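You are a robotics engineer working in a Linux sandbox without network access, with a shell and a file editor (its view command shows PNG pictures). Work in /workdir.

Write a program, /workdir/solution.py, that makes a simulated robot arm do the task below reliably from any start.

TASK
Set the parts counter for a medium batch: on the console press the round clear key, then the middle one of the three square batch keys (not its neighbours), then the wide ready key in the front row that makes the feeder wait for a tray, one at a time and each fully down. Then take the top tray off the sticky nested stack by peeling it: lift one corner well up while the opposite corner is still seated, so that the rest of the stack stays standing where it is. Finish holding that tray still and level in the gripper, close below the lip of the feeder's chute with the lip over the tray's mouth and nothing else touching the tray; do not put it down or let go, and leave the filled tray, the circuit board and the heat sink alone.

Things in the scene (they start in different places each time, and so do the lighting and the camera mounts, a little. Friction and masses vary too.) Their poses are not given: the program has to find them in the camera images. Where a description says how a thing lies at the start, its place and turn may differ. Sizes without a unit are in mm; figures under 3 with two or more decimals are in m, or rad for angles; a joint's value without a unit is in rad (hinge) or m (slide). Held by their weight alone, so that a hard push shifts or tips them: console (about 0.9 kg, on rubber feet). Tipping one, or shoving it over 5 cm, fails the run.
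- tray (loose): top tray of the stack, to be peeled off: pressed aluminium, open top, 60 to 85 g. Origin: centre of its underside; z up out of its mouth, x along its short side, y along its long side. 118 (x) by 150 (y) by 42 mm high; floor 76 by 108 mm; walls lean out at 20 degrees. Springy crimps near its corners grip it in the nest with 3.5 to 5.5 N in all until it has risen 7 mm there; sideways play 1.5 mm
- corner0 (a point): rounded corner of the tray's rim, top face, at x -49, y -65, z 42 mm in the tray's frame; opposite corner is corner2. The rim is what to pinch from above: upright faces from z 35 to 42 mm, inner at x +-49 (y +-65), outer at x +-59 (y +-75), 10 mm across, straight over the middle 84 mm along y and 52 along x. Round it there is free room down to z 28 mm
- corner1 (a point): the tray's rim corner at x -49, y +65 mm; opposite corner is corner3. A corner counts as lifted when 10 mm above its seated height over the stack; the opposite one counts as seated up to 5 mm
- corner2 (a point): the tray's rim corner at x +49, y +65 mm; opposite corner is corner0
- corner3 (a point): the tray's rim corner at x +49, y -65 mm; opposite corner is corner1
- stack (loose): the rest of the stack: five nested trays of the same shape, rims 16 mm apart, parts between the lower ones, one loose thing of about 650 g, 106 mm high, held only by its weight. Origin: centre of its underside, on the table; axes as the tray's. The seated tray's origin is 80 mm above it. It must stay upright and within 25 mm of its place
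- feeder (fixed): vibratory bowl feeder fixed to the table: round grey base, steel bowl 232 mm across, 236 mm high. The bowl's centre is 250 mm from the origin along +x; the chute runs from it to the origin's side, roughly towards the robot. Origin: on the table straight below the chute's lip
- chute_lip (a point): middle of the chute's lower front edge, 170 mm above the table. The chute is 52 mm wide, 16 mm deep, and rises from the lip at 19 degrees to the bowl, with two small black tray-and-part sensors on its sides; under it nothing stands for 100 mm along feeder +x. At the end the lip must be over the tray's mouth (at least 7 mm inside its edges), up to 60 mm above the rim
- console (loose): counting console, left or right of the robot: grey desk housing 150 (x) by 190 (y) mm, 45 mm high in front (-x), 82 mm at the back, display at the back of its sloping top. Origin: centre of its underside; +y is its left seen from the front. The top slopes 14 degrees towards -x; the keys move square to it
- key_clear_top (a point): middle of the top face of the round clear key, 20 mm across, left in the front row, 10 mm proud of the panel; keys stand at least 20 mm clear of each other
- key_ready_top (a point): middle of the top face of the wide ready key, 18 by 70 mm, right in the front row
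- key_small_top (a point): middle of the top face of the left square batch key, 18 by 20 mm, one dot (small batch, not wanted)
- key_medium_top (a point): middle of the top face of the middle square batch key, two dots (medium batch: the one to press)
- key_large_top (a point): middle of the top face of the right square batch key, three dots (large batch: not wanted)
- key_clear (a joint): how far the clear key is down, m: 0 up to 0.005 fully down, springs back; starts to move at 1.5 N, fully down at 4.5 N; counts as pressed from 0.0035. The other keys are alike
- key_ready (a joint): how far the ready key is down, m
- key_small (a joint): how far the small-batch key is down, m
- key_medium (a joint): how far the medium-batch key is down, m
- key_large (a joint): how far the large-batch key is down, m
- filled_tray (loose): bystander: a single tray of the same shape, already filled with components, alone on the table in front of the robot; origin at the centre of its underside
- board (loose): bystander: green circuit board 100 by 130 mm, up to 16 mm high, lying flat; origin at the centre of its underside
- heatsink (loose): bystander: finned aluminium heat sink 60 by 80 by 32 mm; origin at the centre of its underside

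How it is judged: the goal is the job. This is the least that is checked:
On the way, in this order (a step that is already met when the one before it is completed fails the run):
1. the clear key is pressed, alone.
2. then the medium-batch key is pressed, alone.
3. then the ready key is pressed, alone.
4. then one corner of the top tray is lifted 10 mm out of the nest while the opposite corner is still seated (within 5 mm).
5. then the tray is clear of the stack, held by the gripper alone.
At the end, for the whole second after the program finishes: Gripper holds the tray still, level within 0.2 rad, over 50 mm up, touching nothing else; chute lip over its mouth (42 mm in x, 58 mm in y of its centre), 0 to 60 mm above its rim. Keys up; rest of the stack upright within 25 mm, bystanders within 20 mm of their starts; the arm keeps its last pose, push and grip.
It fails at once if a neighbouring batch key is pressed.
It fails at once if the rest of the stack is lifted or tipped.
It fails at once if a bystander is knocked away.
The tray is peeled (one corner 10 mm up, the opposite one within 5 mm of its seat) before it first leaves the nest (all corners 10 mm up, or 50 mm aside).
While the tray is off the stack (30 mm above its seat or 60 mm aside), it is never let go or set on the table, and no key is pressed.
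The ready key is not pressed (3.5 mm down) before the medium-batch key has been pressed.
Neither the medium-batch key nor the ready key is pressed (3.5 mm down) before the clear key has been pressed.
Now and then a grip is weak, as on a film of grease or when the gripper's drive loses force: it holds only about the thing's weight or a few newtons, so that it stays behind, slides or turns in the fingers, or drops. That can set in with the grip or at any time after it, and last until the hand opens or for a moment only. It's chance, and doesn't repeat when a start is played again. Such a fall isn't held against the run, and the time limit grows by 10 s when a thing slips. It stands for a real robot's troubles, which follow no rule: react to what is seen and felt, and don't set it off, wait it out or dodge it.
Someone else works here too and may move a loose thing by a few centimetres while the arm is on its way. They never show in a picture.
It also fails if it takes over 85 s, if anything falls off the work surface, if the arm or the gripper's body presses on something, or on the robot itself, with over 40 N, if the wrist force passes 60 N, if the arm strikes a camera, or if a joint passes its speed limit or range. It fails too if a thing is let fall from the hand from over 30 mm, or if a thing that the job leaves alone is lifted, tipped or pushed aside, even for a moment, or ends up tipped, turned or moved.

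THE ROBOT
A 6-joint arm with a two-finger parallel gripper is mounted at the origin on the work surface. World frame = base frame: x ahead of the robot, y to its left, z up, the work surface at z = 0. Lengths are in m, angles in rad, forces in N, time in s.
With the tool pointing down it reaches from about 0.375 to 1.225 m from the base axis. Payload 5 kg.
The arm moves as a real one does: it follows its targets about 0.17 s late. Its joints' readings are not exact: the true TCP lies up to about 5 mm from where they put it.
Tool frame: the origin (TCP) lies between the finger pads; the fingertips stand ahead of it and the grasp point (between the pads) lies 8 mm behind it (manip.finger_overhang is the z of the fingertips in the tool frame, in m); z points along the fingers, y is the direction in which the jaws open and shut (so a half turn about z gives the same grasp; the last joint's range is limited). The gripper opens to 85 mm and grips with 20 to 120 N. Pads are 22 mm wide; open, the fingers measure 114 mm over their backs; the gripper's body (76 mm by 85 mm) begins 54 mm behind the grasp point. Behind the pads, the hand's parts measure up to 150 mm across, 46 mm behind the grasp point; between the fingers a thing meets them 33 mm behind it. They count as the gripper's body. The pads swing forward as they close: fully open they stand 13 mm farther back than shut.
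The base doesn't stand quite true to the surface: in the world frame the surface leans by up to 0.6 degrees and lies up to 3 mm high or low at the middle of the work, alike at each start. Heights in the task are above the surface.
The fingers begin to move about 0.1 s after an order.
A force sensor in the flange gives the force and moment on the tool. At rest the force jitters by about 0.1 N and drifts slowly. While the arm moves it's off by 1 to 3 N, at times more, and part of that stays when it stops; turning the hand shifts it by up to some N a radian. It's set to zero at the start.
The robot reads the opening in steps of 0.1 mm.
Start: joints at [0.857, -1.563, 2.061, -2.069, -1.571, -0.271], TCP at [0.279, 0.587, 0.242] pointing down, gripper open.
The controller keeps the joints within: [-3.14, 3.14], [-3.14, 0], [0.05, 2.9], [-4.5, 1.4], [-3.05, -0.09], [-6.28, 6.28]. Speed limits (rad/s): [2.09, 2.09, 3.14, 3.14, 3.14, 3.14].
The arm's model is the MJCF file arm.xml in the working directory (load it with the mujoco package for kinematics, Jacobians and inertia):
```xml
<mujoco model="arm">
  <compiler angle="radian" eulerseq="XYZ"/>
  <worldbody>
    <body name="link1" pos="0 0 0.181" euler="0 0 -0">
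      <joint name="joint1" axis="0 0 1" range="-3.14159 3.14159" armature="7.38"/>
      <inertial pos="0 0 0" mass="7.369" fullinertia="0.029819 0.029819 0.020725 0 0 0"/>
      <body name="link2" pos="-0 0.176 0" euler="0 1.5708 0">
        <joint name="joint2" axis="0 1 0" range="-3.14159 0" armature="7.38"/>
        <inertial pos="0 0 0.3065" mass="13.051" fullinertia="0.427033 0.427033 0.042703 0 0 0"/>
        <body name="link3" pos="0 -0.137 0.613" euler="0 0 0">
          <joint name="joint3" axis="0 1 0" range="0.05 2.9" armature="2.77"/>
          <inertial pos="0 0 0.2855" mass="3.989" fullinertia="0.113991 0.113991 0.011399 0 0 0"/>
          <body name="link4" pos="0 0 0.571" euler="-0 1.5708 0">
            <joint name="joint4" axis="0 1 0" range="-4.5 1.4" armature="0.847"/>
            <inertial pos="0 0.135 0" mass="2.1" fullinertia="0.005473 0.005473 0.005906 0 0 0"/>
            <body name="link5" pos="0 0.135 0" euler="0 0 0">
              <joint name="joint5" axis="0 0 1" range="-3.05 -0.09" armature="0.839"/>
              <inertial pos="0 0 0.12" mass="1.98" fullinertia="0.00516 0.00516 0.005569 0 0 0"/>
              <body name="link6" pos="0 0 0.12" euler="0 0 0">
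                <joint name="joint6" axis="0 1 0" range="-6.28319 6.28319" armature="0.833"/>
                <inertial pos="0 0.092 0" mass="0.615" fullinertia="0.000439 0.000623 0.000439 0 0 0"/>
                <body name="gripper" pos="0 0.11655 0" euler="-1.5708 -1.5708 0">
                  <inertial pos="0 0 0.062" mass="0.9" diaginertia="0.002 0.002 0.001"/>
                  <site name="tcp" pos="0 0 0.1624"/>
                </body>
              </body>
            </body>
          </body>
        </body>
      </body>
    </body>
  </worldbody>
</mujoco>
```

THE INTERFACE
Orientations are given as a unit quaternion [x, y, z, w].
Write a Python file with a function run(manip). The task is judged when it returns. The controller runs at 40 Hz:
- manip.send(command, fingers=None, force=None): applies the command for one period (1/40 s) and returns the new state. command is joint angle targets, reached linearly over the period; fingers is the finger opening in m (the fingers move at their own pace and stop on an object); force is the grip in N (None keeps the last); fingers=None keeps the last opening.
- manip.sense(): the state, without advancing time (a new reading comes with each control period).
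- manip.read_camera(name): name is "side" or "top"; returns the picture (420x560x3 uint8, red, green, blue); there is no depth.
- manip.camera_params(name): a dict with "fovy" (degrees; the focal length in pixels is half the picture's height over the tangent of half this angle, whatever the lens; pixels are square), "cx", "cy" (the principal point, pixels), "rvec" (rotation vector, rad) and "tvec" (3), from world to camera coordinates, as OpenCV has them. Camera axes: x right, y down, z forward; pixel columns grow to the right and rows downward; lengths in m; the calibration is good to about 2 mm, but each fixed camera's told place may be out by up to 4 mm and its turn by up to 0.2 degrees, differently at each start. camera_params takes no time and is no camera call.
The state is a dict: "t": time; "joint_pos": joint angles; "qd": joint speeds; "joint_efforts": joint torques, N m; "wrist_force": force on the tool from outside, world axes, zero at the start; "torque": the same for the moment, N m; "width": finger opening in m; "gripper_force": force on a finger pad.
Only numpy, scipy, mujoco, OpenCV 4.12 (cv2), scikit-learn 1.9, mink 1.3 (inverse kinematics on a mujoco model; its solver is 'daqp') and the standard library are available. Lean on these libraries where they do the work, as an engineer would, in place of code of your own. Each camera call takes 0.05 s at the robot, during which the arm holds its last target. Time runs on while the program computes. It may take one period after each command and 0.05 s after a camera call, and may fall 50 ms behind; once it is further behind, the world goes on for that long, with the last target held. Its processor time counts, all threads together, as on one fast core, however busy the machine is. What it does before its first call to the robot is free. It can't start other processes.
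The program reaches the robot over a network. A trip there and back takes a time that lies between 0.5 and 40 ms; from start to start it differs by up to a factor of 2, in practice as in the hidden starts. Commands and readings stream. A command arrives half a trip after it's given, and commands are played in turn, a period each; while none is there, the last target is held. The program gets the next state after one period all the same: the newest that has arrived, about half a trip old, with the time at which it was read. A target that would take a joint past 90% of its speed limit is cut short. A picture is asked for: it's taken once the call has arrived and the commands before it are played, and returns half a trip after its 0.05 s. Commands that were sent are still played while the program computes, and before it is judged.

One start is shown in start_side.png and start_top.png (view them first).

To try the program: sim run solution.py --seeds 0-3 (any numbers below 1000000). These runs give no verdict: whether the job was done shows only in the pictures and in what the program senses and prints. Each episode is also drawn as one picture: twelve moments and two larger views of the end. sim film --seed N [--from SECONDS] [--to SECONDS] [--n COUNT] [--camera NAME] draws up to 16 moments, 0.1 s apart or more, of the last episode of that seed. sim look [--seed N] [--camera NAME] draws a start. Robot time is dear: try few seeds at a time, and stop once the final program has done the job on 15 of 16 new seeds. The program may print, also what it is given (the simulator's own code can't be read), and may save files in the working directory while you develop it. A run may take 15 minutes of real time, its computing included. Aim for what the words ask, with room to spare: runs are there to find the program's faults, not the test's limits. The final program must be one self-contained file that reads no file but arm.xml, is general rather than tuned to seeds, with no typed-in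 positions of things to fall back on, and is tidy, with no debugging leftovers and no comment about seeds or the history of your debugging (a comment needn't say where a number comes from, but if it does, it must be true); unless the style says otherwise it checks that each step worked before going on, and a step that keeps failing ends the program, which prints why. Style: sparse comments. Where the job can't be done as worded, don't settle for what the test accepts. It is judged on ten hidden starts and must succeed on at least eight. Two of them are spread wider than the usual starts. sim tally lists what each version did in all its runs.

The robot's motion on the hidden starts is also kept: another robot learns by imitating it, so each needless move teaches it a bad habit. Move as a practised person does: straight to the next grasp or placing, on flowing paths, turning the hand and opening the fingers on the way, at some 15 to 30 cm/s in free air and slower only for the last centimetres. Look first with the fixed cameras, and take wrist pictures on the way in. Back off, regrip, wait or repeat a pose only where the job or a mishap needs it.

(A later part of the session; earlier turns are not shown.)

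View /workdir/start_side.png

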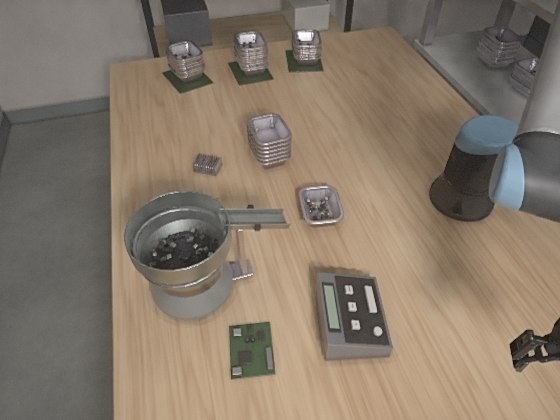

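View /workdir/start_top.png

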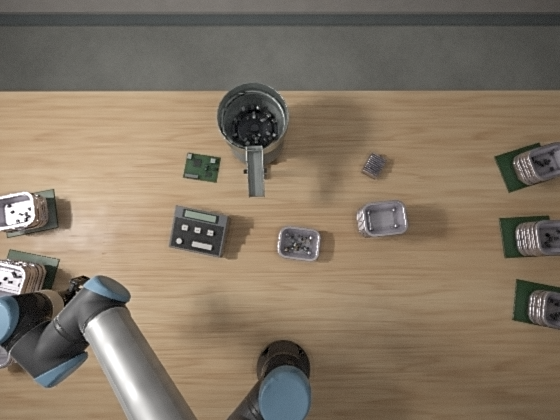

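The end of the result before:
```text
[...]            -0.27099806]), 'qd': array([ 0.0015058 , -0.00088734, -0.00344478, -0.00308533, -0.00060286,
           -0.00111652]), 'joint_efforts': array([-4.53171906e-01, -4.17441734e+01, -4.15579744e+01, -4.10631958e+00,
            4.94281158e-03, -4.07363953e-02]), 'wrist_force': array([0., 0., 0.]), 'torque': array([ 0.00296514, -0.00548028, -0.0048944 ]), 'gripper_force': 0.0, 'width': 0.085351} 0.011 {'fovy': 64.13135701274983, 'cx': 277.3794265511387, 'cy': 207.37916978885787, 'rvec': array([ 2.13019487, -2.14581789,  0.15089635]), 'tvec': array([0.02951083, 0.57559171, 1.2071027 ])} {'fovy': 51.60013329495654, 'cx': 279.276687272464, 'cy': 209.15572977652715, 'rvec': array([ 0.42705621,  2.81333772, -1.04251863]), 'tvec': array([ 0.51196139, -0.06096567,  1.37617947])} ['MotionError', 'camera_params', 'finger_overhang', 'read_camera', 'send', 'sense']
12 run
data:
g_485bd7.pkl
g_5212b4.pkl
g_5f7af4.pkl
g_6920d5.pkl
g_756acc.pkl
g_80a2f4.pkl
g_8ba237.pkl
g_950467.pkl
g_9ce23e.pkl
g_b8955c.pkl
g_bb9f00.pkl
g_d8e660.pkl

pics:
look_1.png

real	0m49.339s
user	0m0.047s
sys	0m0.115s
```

```bash
cd /workdir; i=0; for h in b8955c 5f7af4 6920d5 8ba237 80a2f4 bb9f00 950467 756acc 5212b4 485bd7 9ce23e d8e660; do mv data/g_$h.pkl data/s$i.pkl; i=$((i+1)); done
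cat > mont.py <<'E'
import pickle,cv2,numpy as np
D=[pickle.load(open(f'data/s{i}.pkl','rb')) for i in range(12)]
for c in('top','side'):
    ims=[d[c][0][:,:,::-1] for d in D]
    cv2.imwrite(f'pics/m_{c}.png',np.vstack([np.hstack(ims[r*3:r*3+3]) for r in range(4)]))
d=D[0]
for c in('top','side'):
    p=d[c+'_p'];R=cv2.Rodrigues(p['rvec'])[0];print(-R.T@p['tvec'],R[2]); print((d[c][0].astype(float)-d[c][1]).std())
E
python mont.py
```

View /workdir/pics/m_top.png

View /workdir/pics/m_side.png

```text
[0.39503806 0.01060238 1.24783462] [ 0.15028322 -0.0066533  -0.9886206 ]
2.4177535530696885
[0.77035078 0.74761702 0.95969571] [-0.17681997 -0.65244248 -0.73692164]
2.1835484628000934
```

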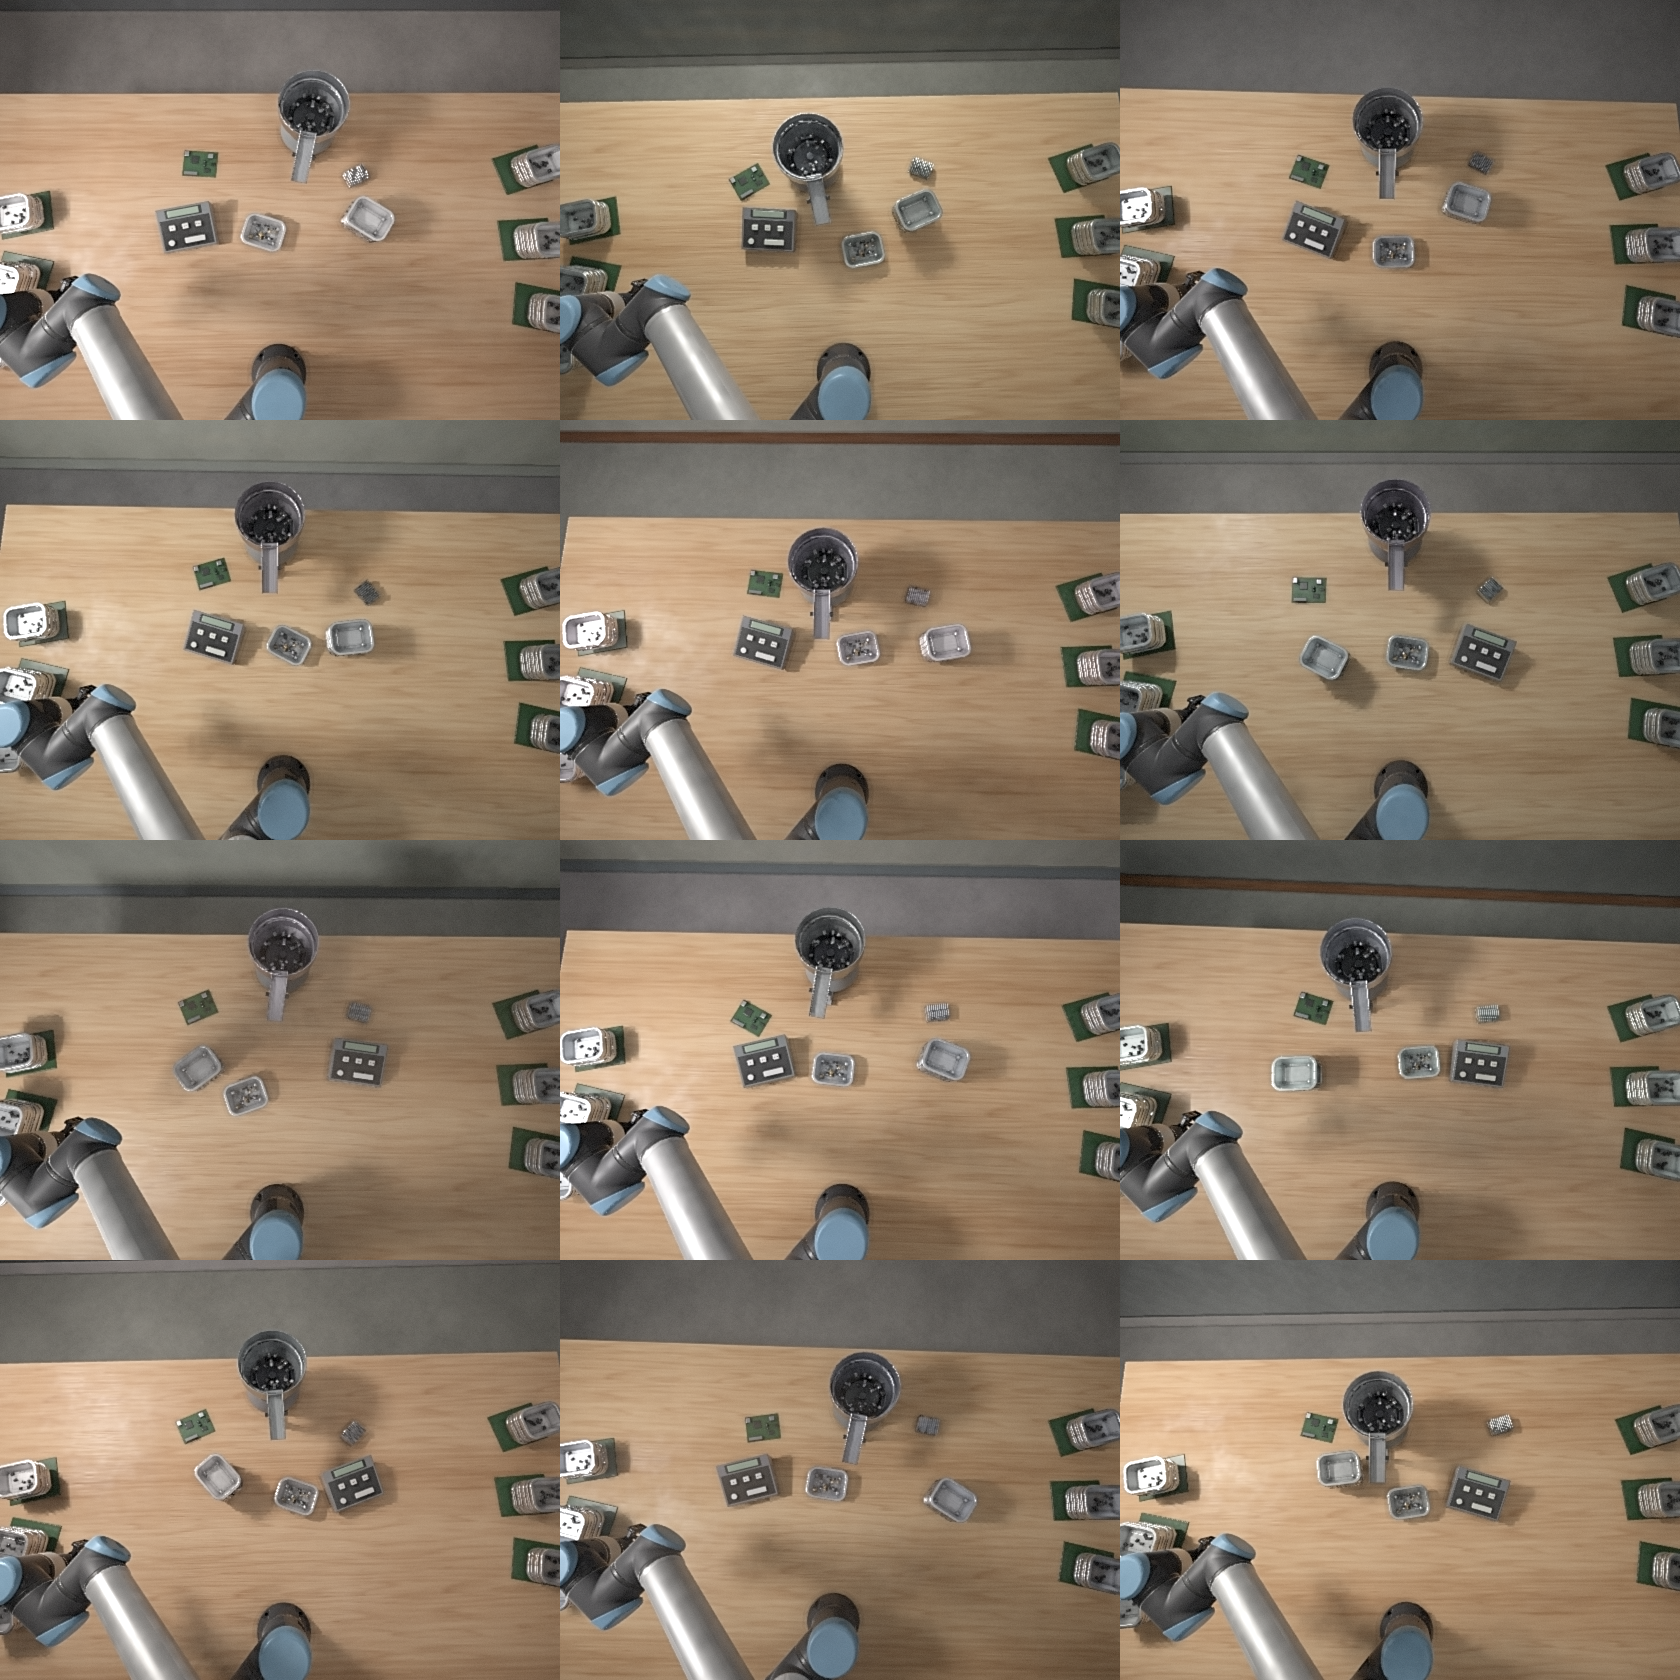

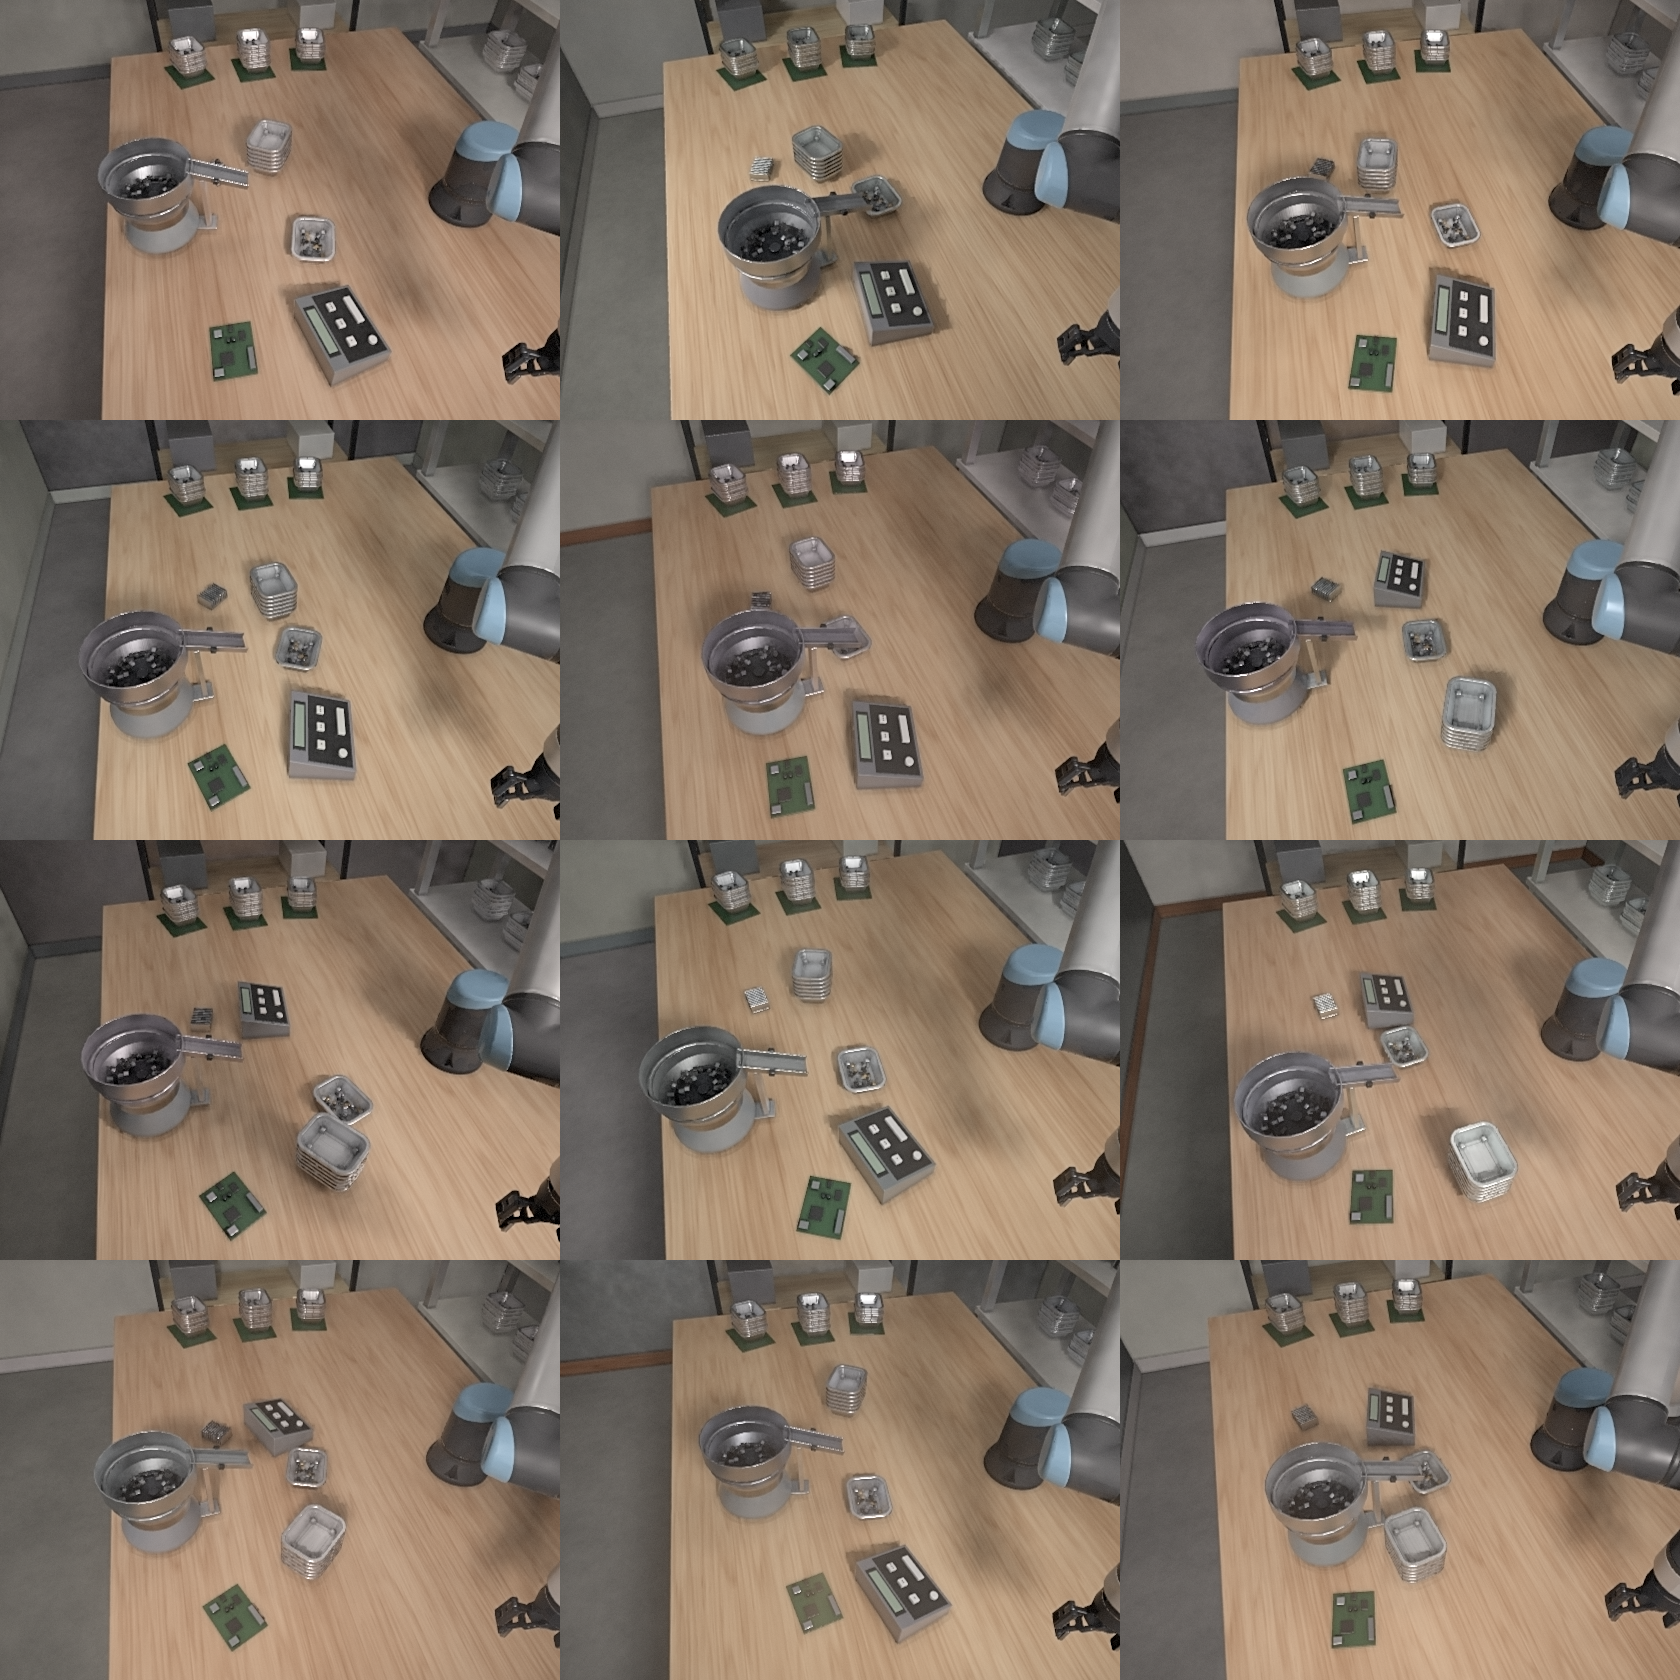

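```bash
cd /workdir; cat > z.py <<'E'
import pickle,cv2,numpy as np
D=[pickle.load(open(f'data/s{i}.pkl','rb')) for i in range(12)]
def cr(i,c,x,y,w,h,s): 
    im=np.mean(D[i][c],0).astype(np.uint8)[y:y+h,x:x+w,::-1]
    return cv2.resize(im,None,fx=s,fy=s,interpolation=cv2.INTER_CUBIC)
cv2.imwrite('pics/z1.png',np.vstack([cr(0,'top',140,60,280,210,6)]))
cv2.imwrite('pics/z2.png',np.vstack([cr(7,'side',70,90,330,290,5)]))
cv2.imwrite('pics/z3.png',np.vstack([cr(11,'side',110,110,280,260,5)]))
E
python z.py
```

View /workdir/pics/z1.png

View /workdir/pics/z2.png

View /workdir/pics/z3.png

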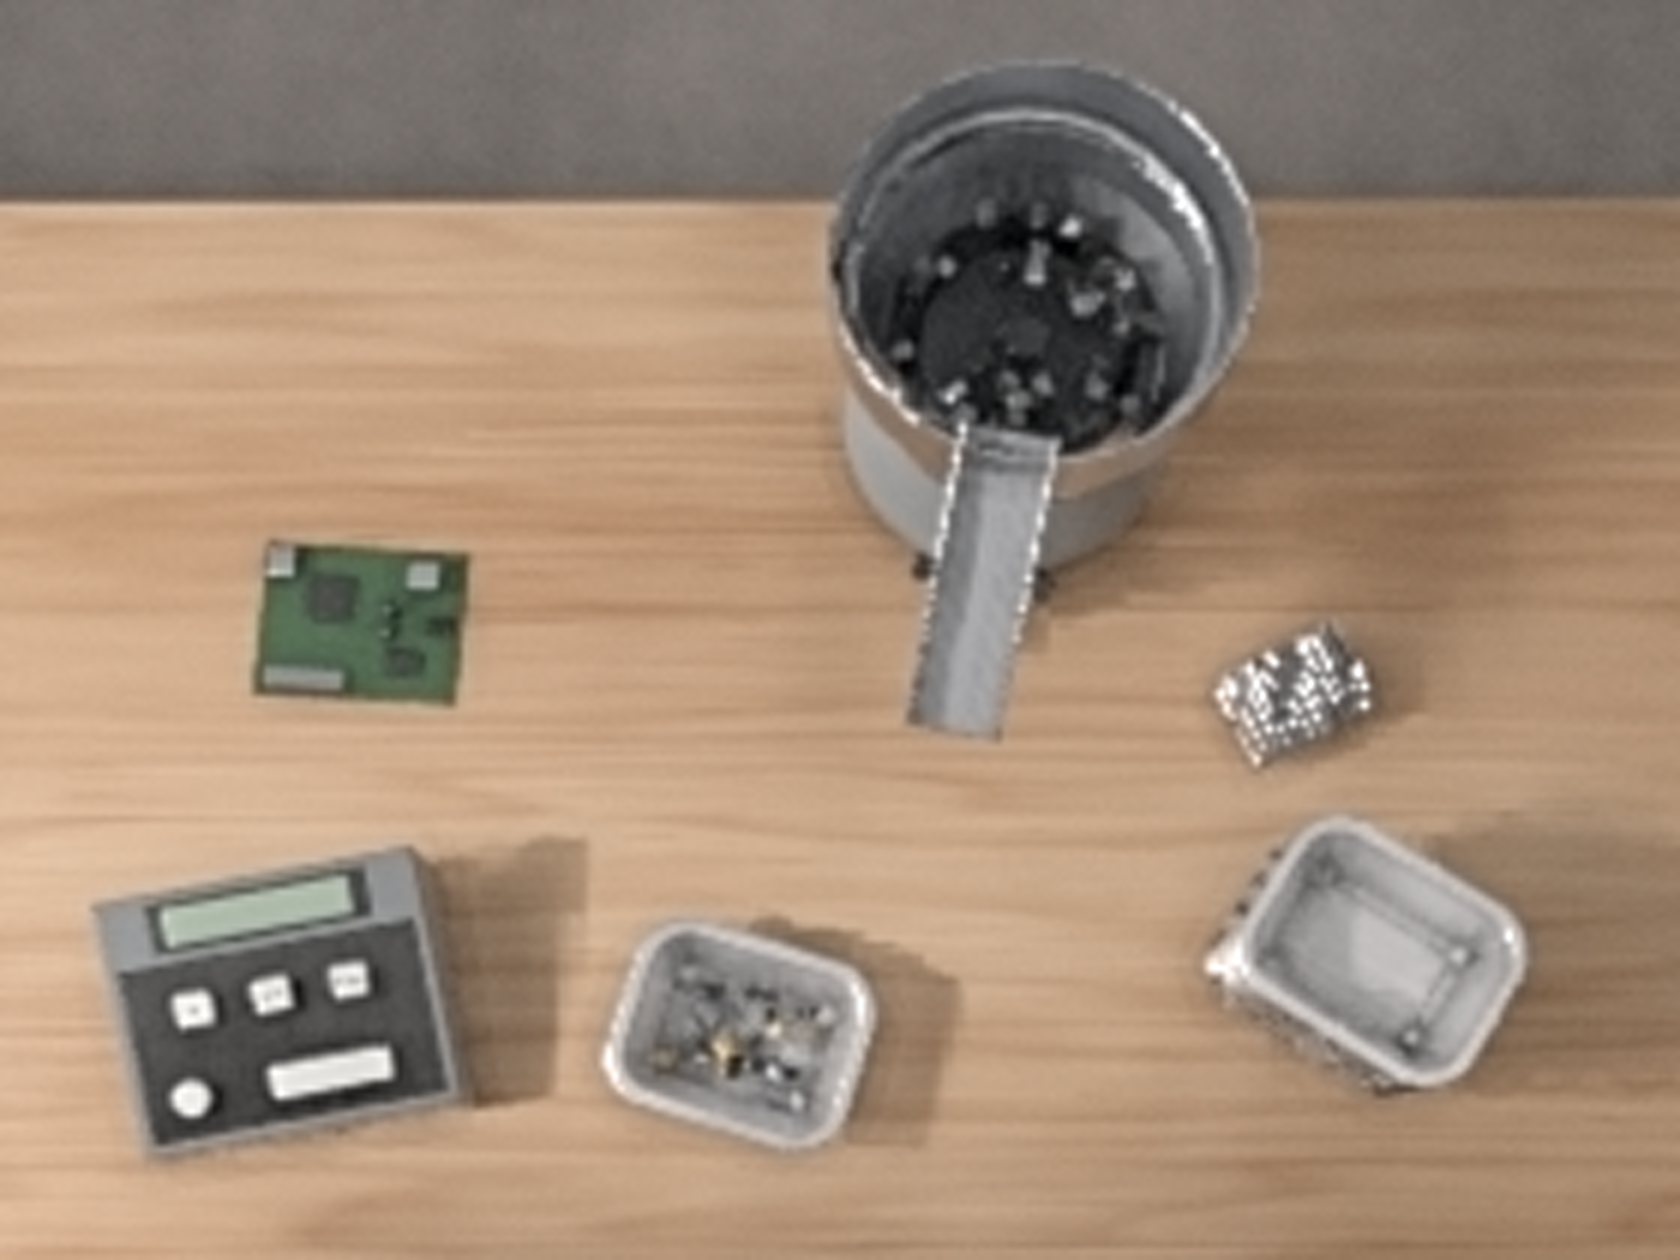

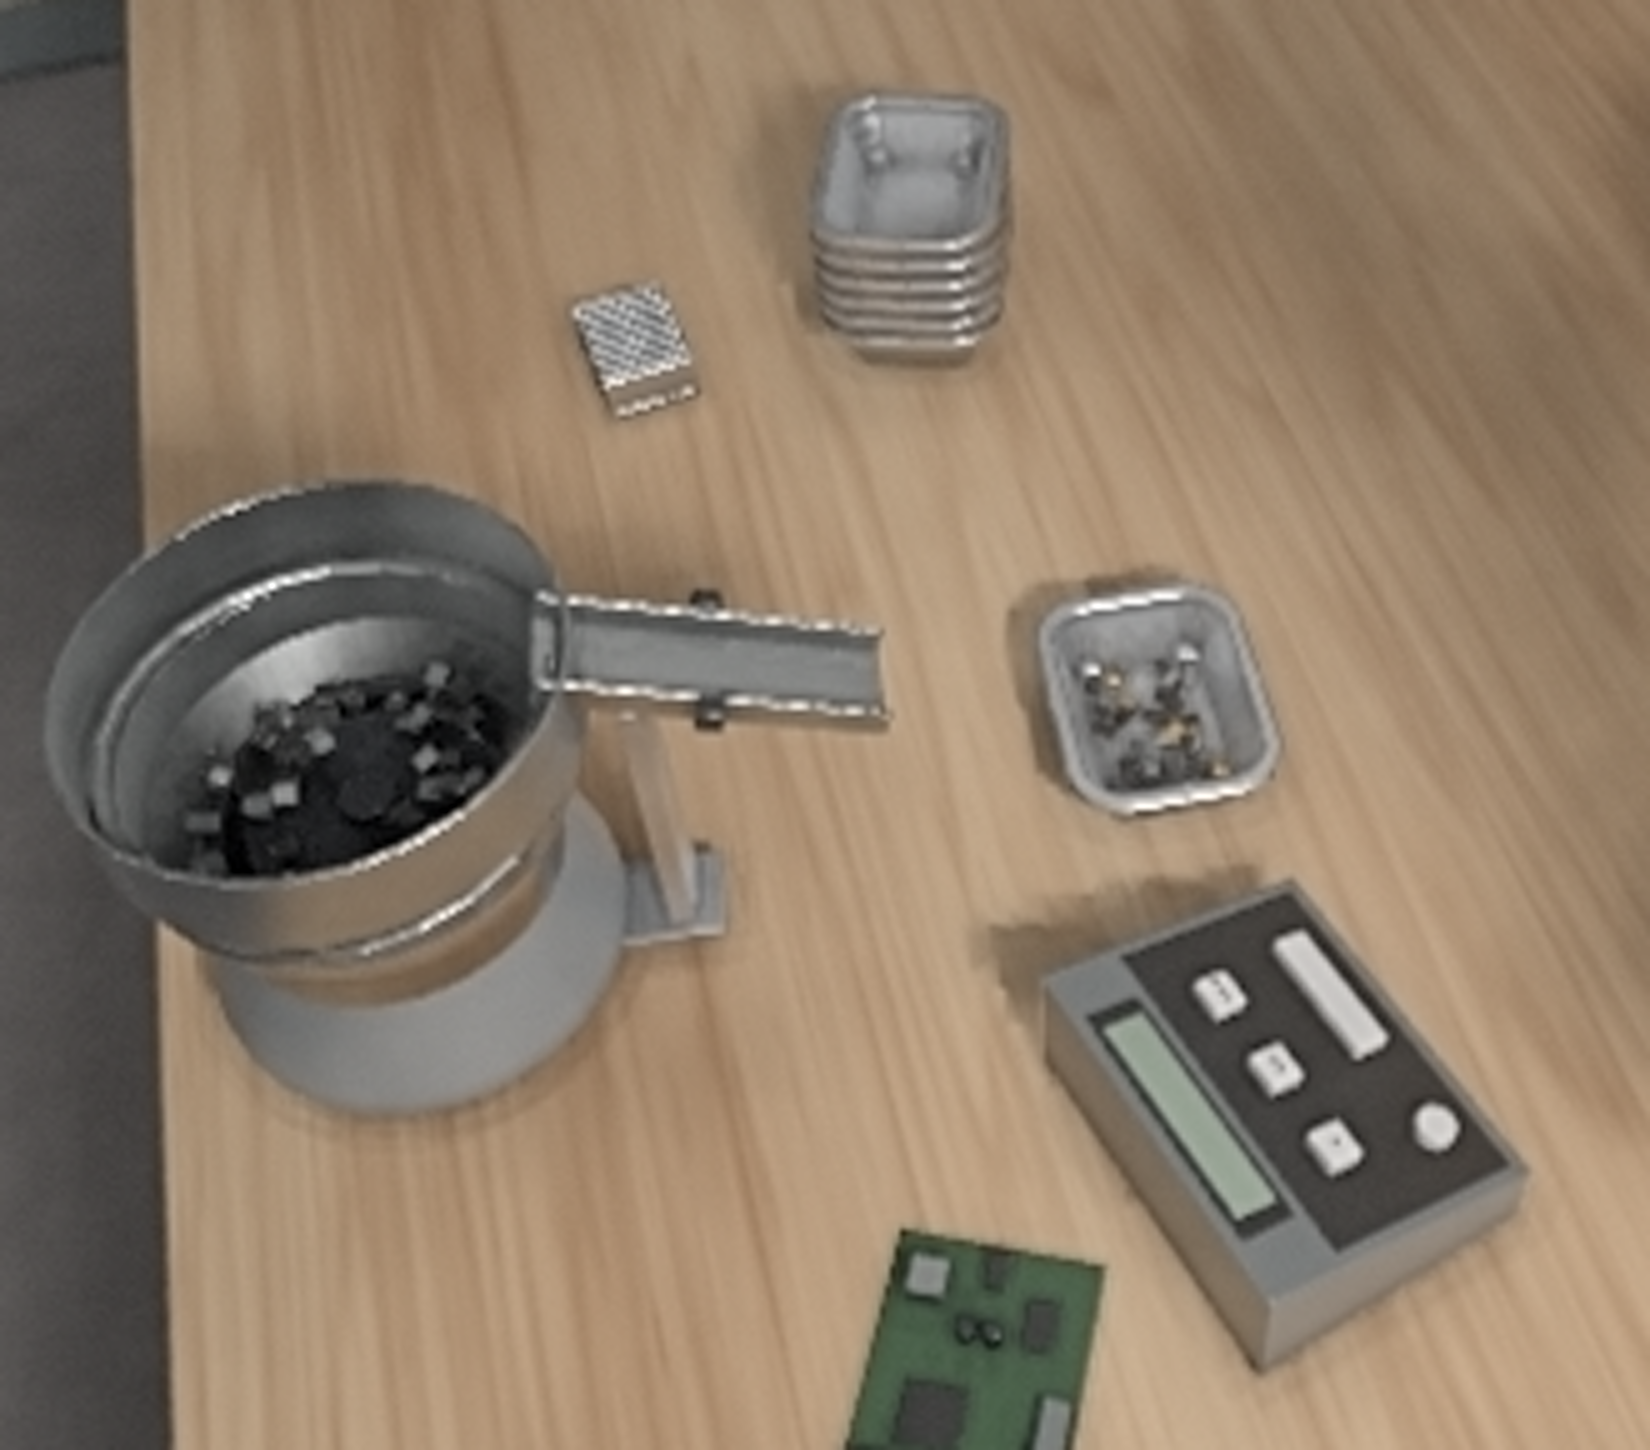

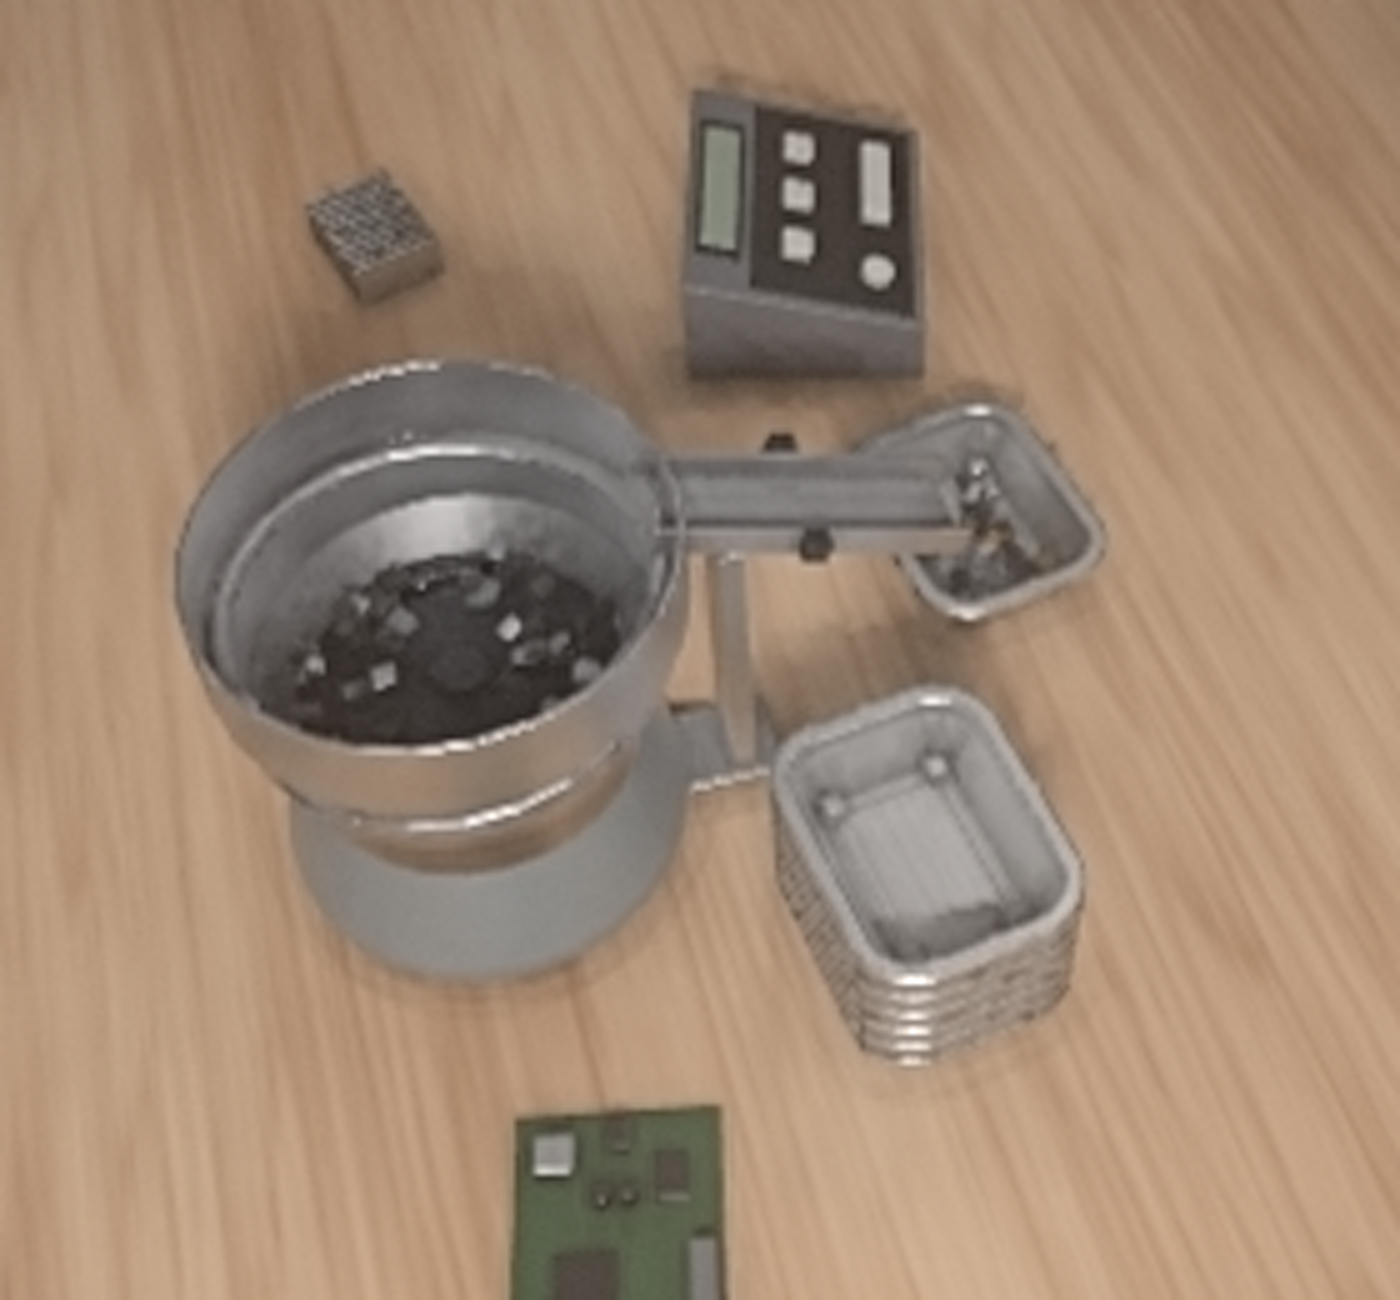

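```bash
cd /workdir; cat > dev.py <<'E'
import pickle,cv2,numpy as np,glob
def load(i): return pickle.load(open(f'data/s{i}.pkl','rb'))
class Cam:
    def __init__(s,p):
        s.R=cv2.Rodrigues(p['rvec'])[0]; s.t=p['tvec']; s.f=210/np.tan(np.radians(p['fovy'])/2); s.c=np.array([p['cx'],p['cy']]); s.o=-s.R.T@s.t
    def proj(s,P):
        Q=P@s.R.T+s.t; return Q[...,:2]/Q[...,2:]*s.f+s.c
    def ray(s,uv):
        return np.r_[(np.array(uv)-s.c)/s.f,1]@s.R
    def back(s,uv,z):
        d=s.ray(uv); return s.o+d*(z-s.o[2])/d[2]
def samp(im,uv): return cv2.remap(im,uv[...,0].astype(np.float32),uv[...,1].astype(np.float32),cv2.INTER_CUBIC)
def Rz(a): c,s=np.cos(a),np.sin(a); return np.array([[c,-s,0],[s,c,0],[0,0,1]])
E
cat > c1.py <<'E'
from dev import *
rows=[]
for i in range(12):
    d=load(i); C={c:Cam(d[c+'_p']) for c in('top','side')}
    im=d['top'][0]; g=cv2.cvtColor(im,cv2.COLOR_RGB2GRAY).astype(np.float32)
    med=cv2.medianBlur(g.astype(np.uint8),17).astype(np.float32)
    m=((g>2.0*med)&(g>120)).astype(np.uint8)
    n,lab,st,cen=cv2.connectedComponentsWithStats(m)
    B=[(C['top'].back(cen[k],0.068),st[k,4]) for k in range(1,n) if st[k,4]>15]
    B=[b for b in B if abs(b[0][1])<.45 and .4<b[0][0]<.72]
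    P=np.array([b[0] for b in B]);A=np.array([b[1] for b in B])
    r=P[A.argmax()]; k=np.linalg.norm(P-r,axis=1)<.11; P=P[k]
    if len(P)!=5: print(i,len(P)); continue
    oth=[p for p in P if np.any(p!=r)]
    oth.sort(key=lambda p:p[1]); 
    import itertools
    tri=min(itertools.combinations(oth,3),key=lambda t:np.linalg.norm(t[0]+t[2]-2*t[1]))
    yv=tri[2]-tri[0]; yaw=np.arctan2(-yv[0],yv[1]); c=tri[1]
    print(i,c.round(3),np.degrees(yaw).round(1),((P-c)@Rz(yaw)*1e3)[:,:2].round(0).tolist())
    xs,ys=np.meshgrid(np.arange(100,-100,-.5),np.arange(120,-120,-.5),indexing='ij')
    L=np.stack([xs,ys,63.5+xs*37/150],-1)/1e3
    W=L@Rz(yaw).T+[c[0],c[1],0]
    rows.append(np.hstack([samp(d[k][0],C[k].proj(W)) for k in C]))
cv2.imwrite('pics/c.png',np.vstack([np.hstack(rows[2*j:2*j+2]) for j in range(3)])[:,:,::-1])
E
python c1.py
```

View /workdir/pics/c.png

```text
0 [0.512 0.33  0.068] 10.7 [[-0.0, -46.0], [0.0, 0.0], [-0.0, 46.0], [-50.0, -27.0], [-51.0, 55.0]]
1 [0.506 0.269 0.068] -4.3 [[0.0, 46.0], [0.0, 0.0], [0.0, -45.0], [-51.0, 55.0], [-50.0, -27.0]]
2 [0.497 0.308 0.068] -20.0 [[0.0, 46.0], [0.0, 0.0], [0.0, -47.0], [-49.0, 55.0], [-48.0, -28.0]]
3 [0.52  0.266 0.068] -15.5 [[0.0, 46.0], [0.0, 0.0], [0.0, -45.0], [-50.0, 56.0], [-48.0, -27.0]]
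4 [0.526 0.297 0.068] -14.8 [[0.0, 46.0], [0.0, 0.0], [0.0, -46.0], [-50.0, 54.0], [-49.0, -28.0]]
5 [ 0.477 -0.304  0.068] -20.8 [[-0.0, 46.0], [0.0, 0.0], [-0.0, -47.0], [-52.0, 59.0], [-51.0, -21.0]]
6 [ 0.534 -0.289  0.068] -7.6 [[-1.0, 46.0], [0.0, 0.0], [-1.0, -46.0], [-52.0, 61.0], [-51.0, -22.0]]
7 [0.52  0.294 0.068] 14.5 [[0.0, -46.0], [0.0, 0.0], [0.0, 46.0], [-50.0, -27.0], [-52.0, 54.0]]
8 [ 0.528 -0.305  0.068] -6.7 [[0.0, 46.0], [0.0, 0.0], [0.0, -47.0], [-52.0, 60.0], [-50.0, -23.0]]
9 [ 0.523 -0.263  0.068] 19.2 [[0.0, -46.0], [0.0, 0.0], [0.0, 46.0], [-49.0, -22.0], [-50.0, 60.0]]
10 [0.502 0.329 0.068] 15.4 [[-0.0, -46.0], [0.0, 0.0], [-0.0, 46.0], [-50.0, -27.0], [-51.0, 54.0]]
11 [ 0.48  -0.268  0.068] -16.8 [[-0.0, 46.0], [0.0, 0.0], [-0.0, -46.0], [-52.0, 61.0], [-50.0, -23.0]]
```

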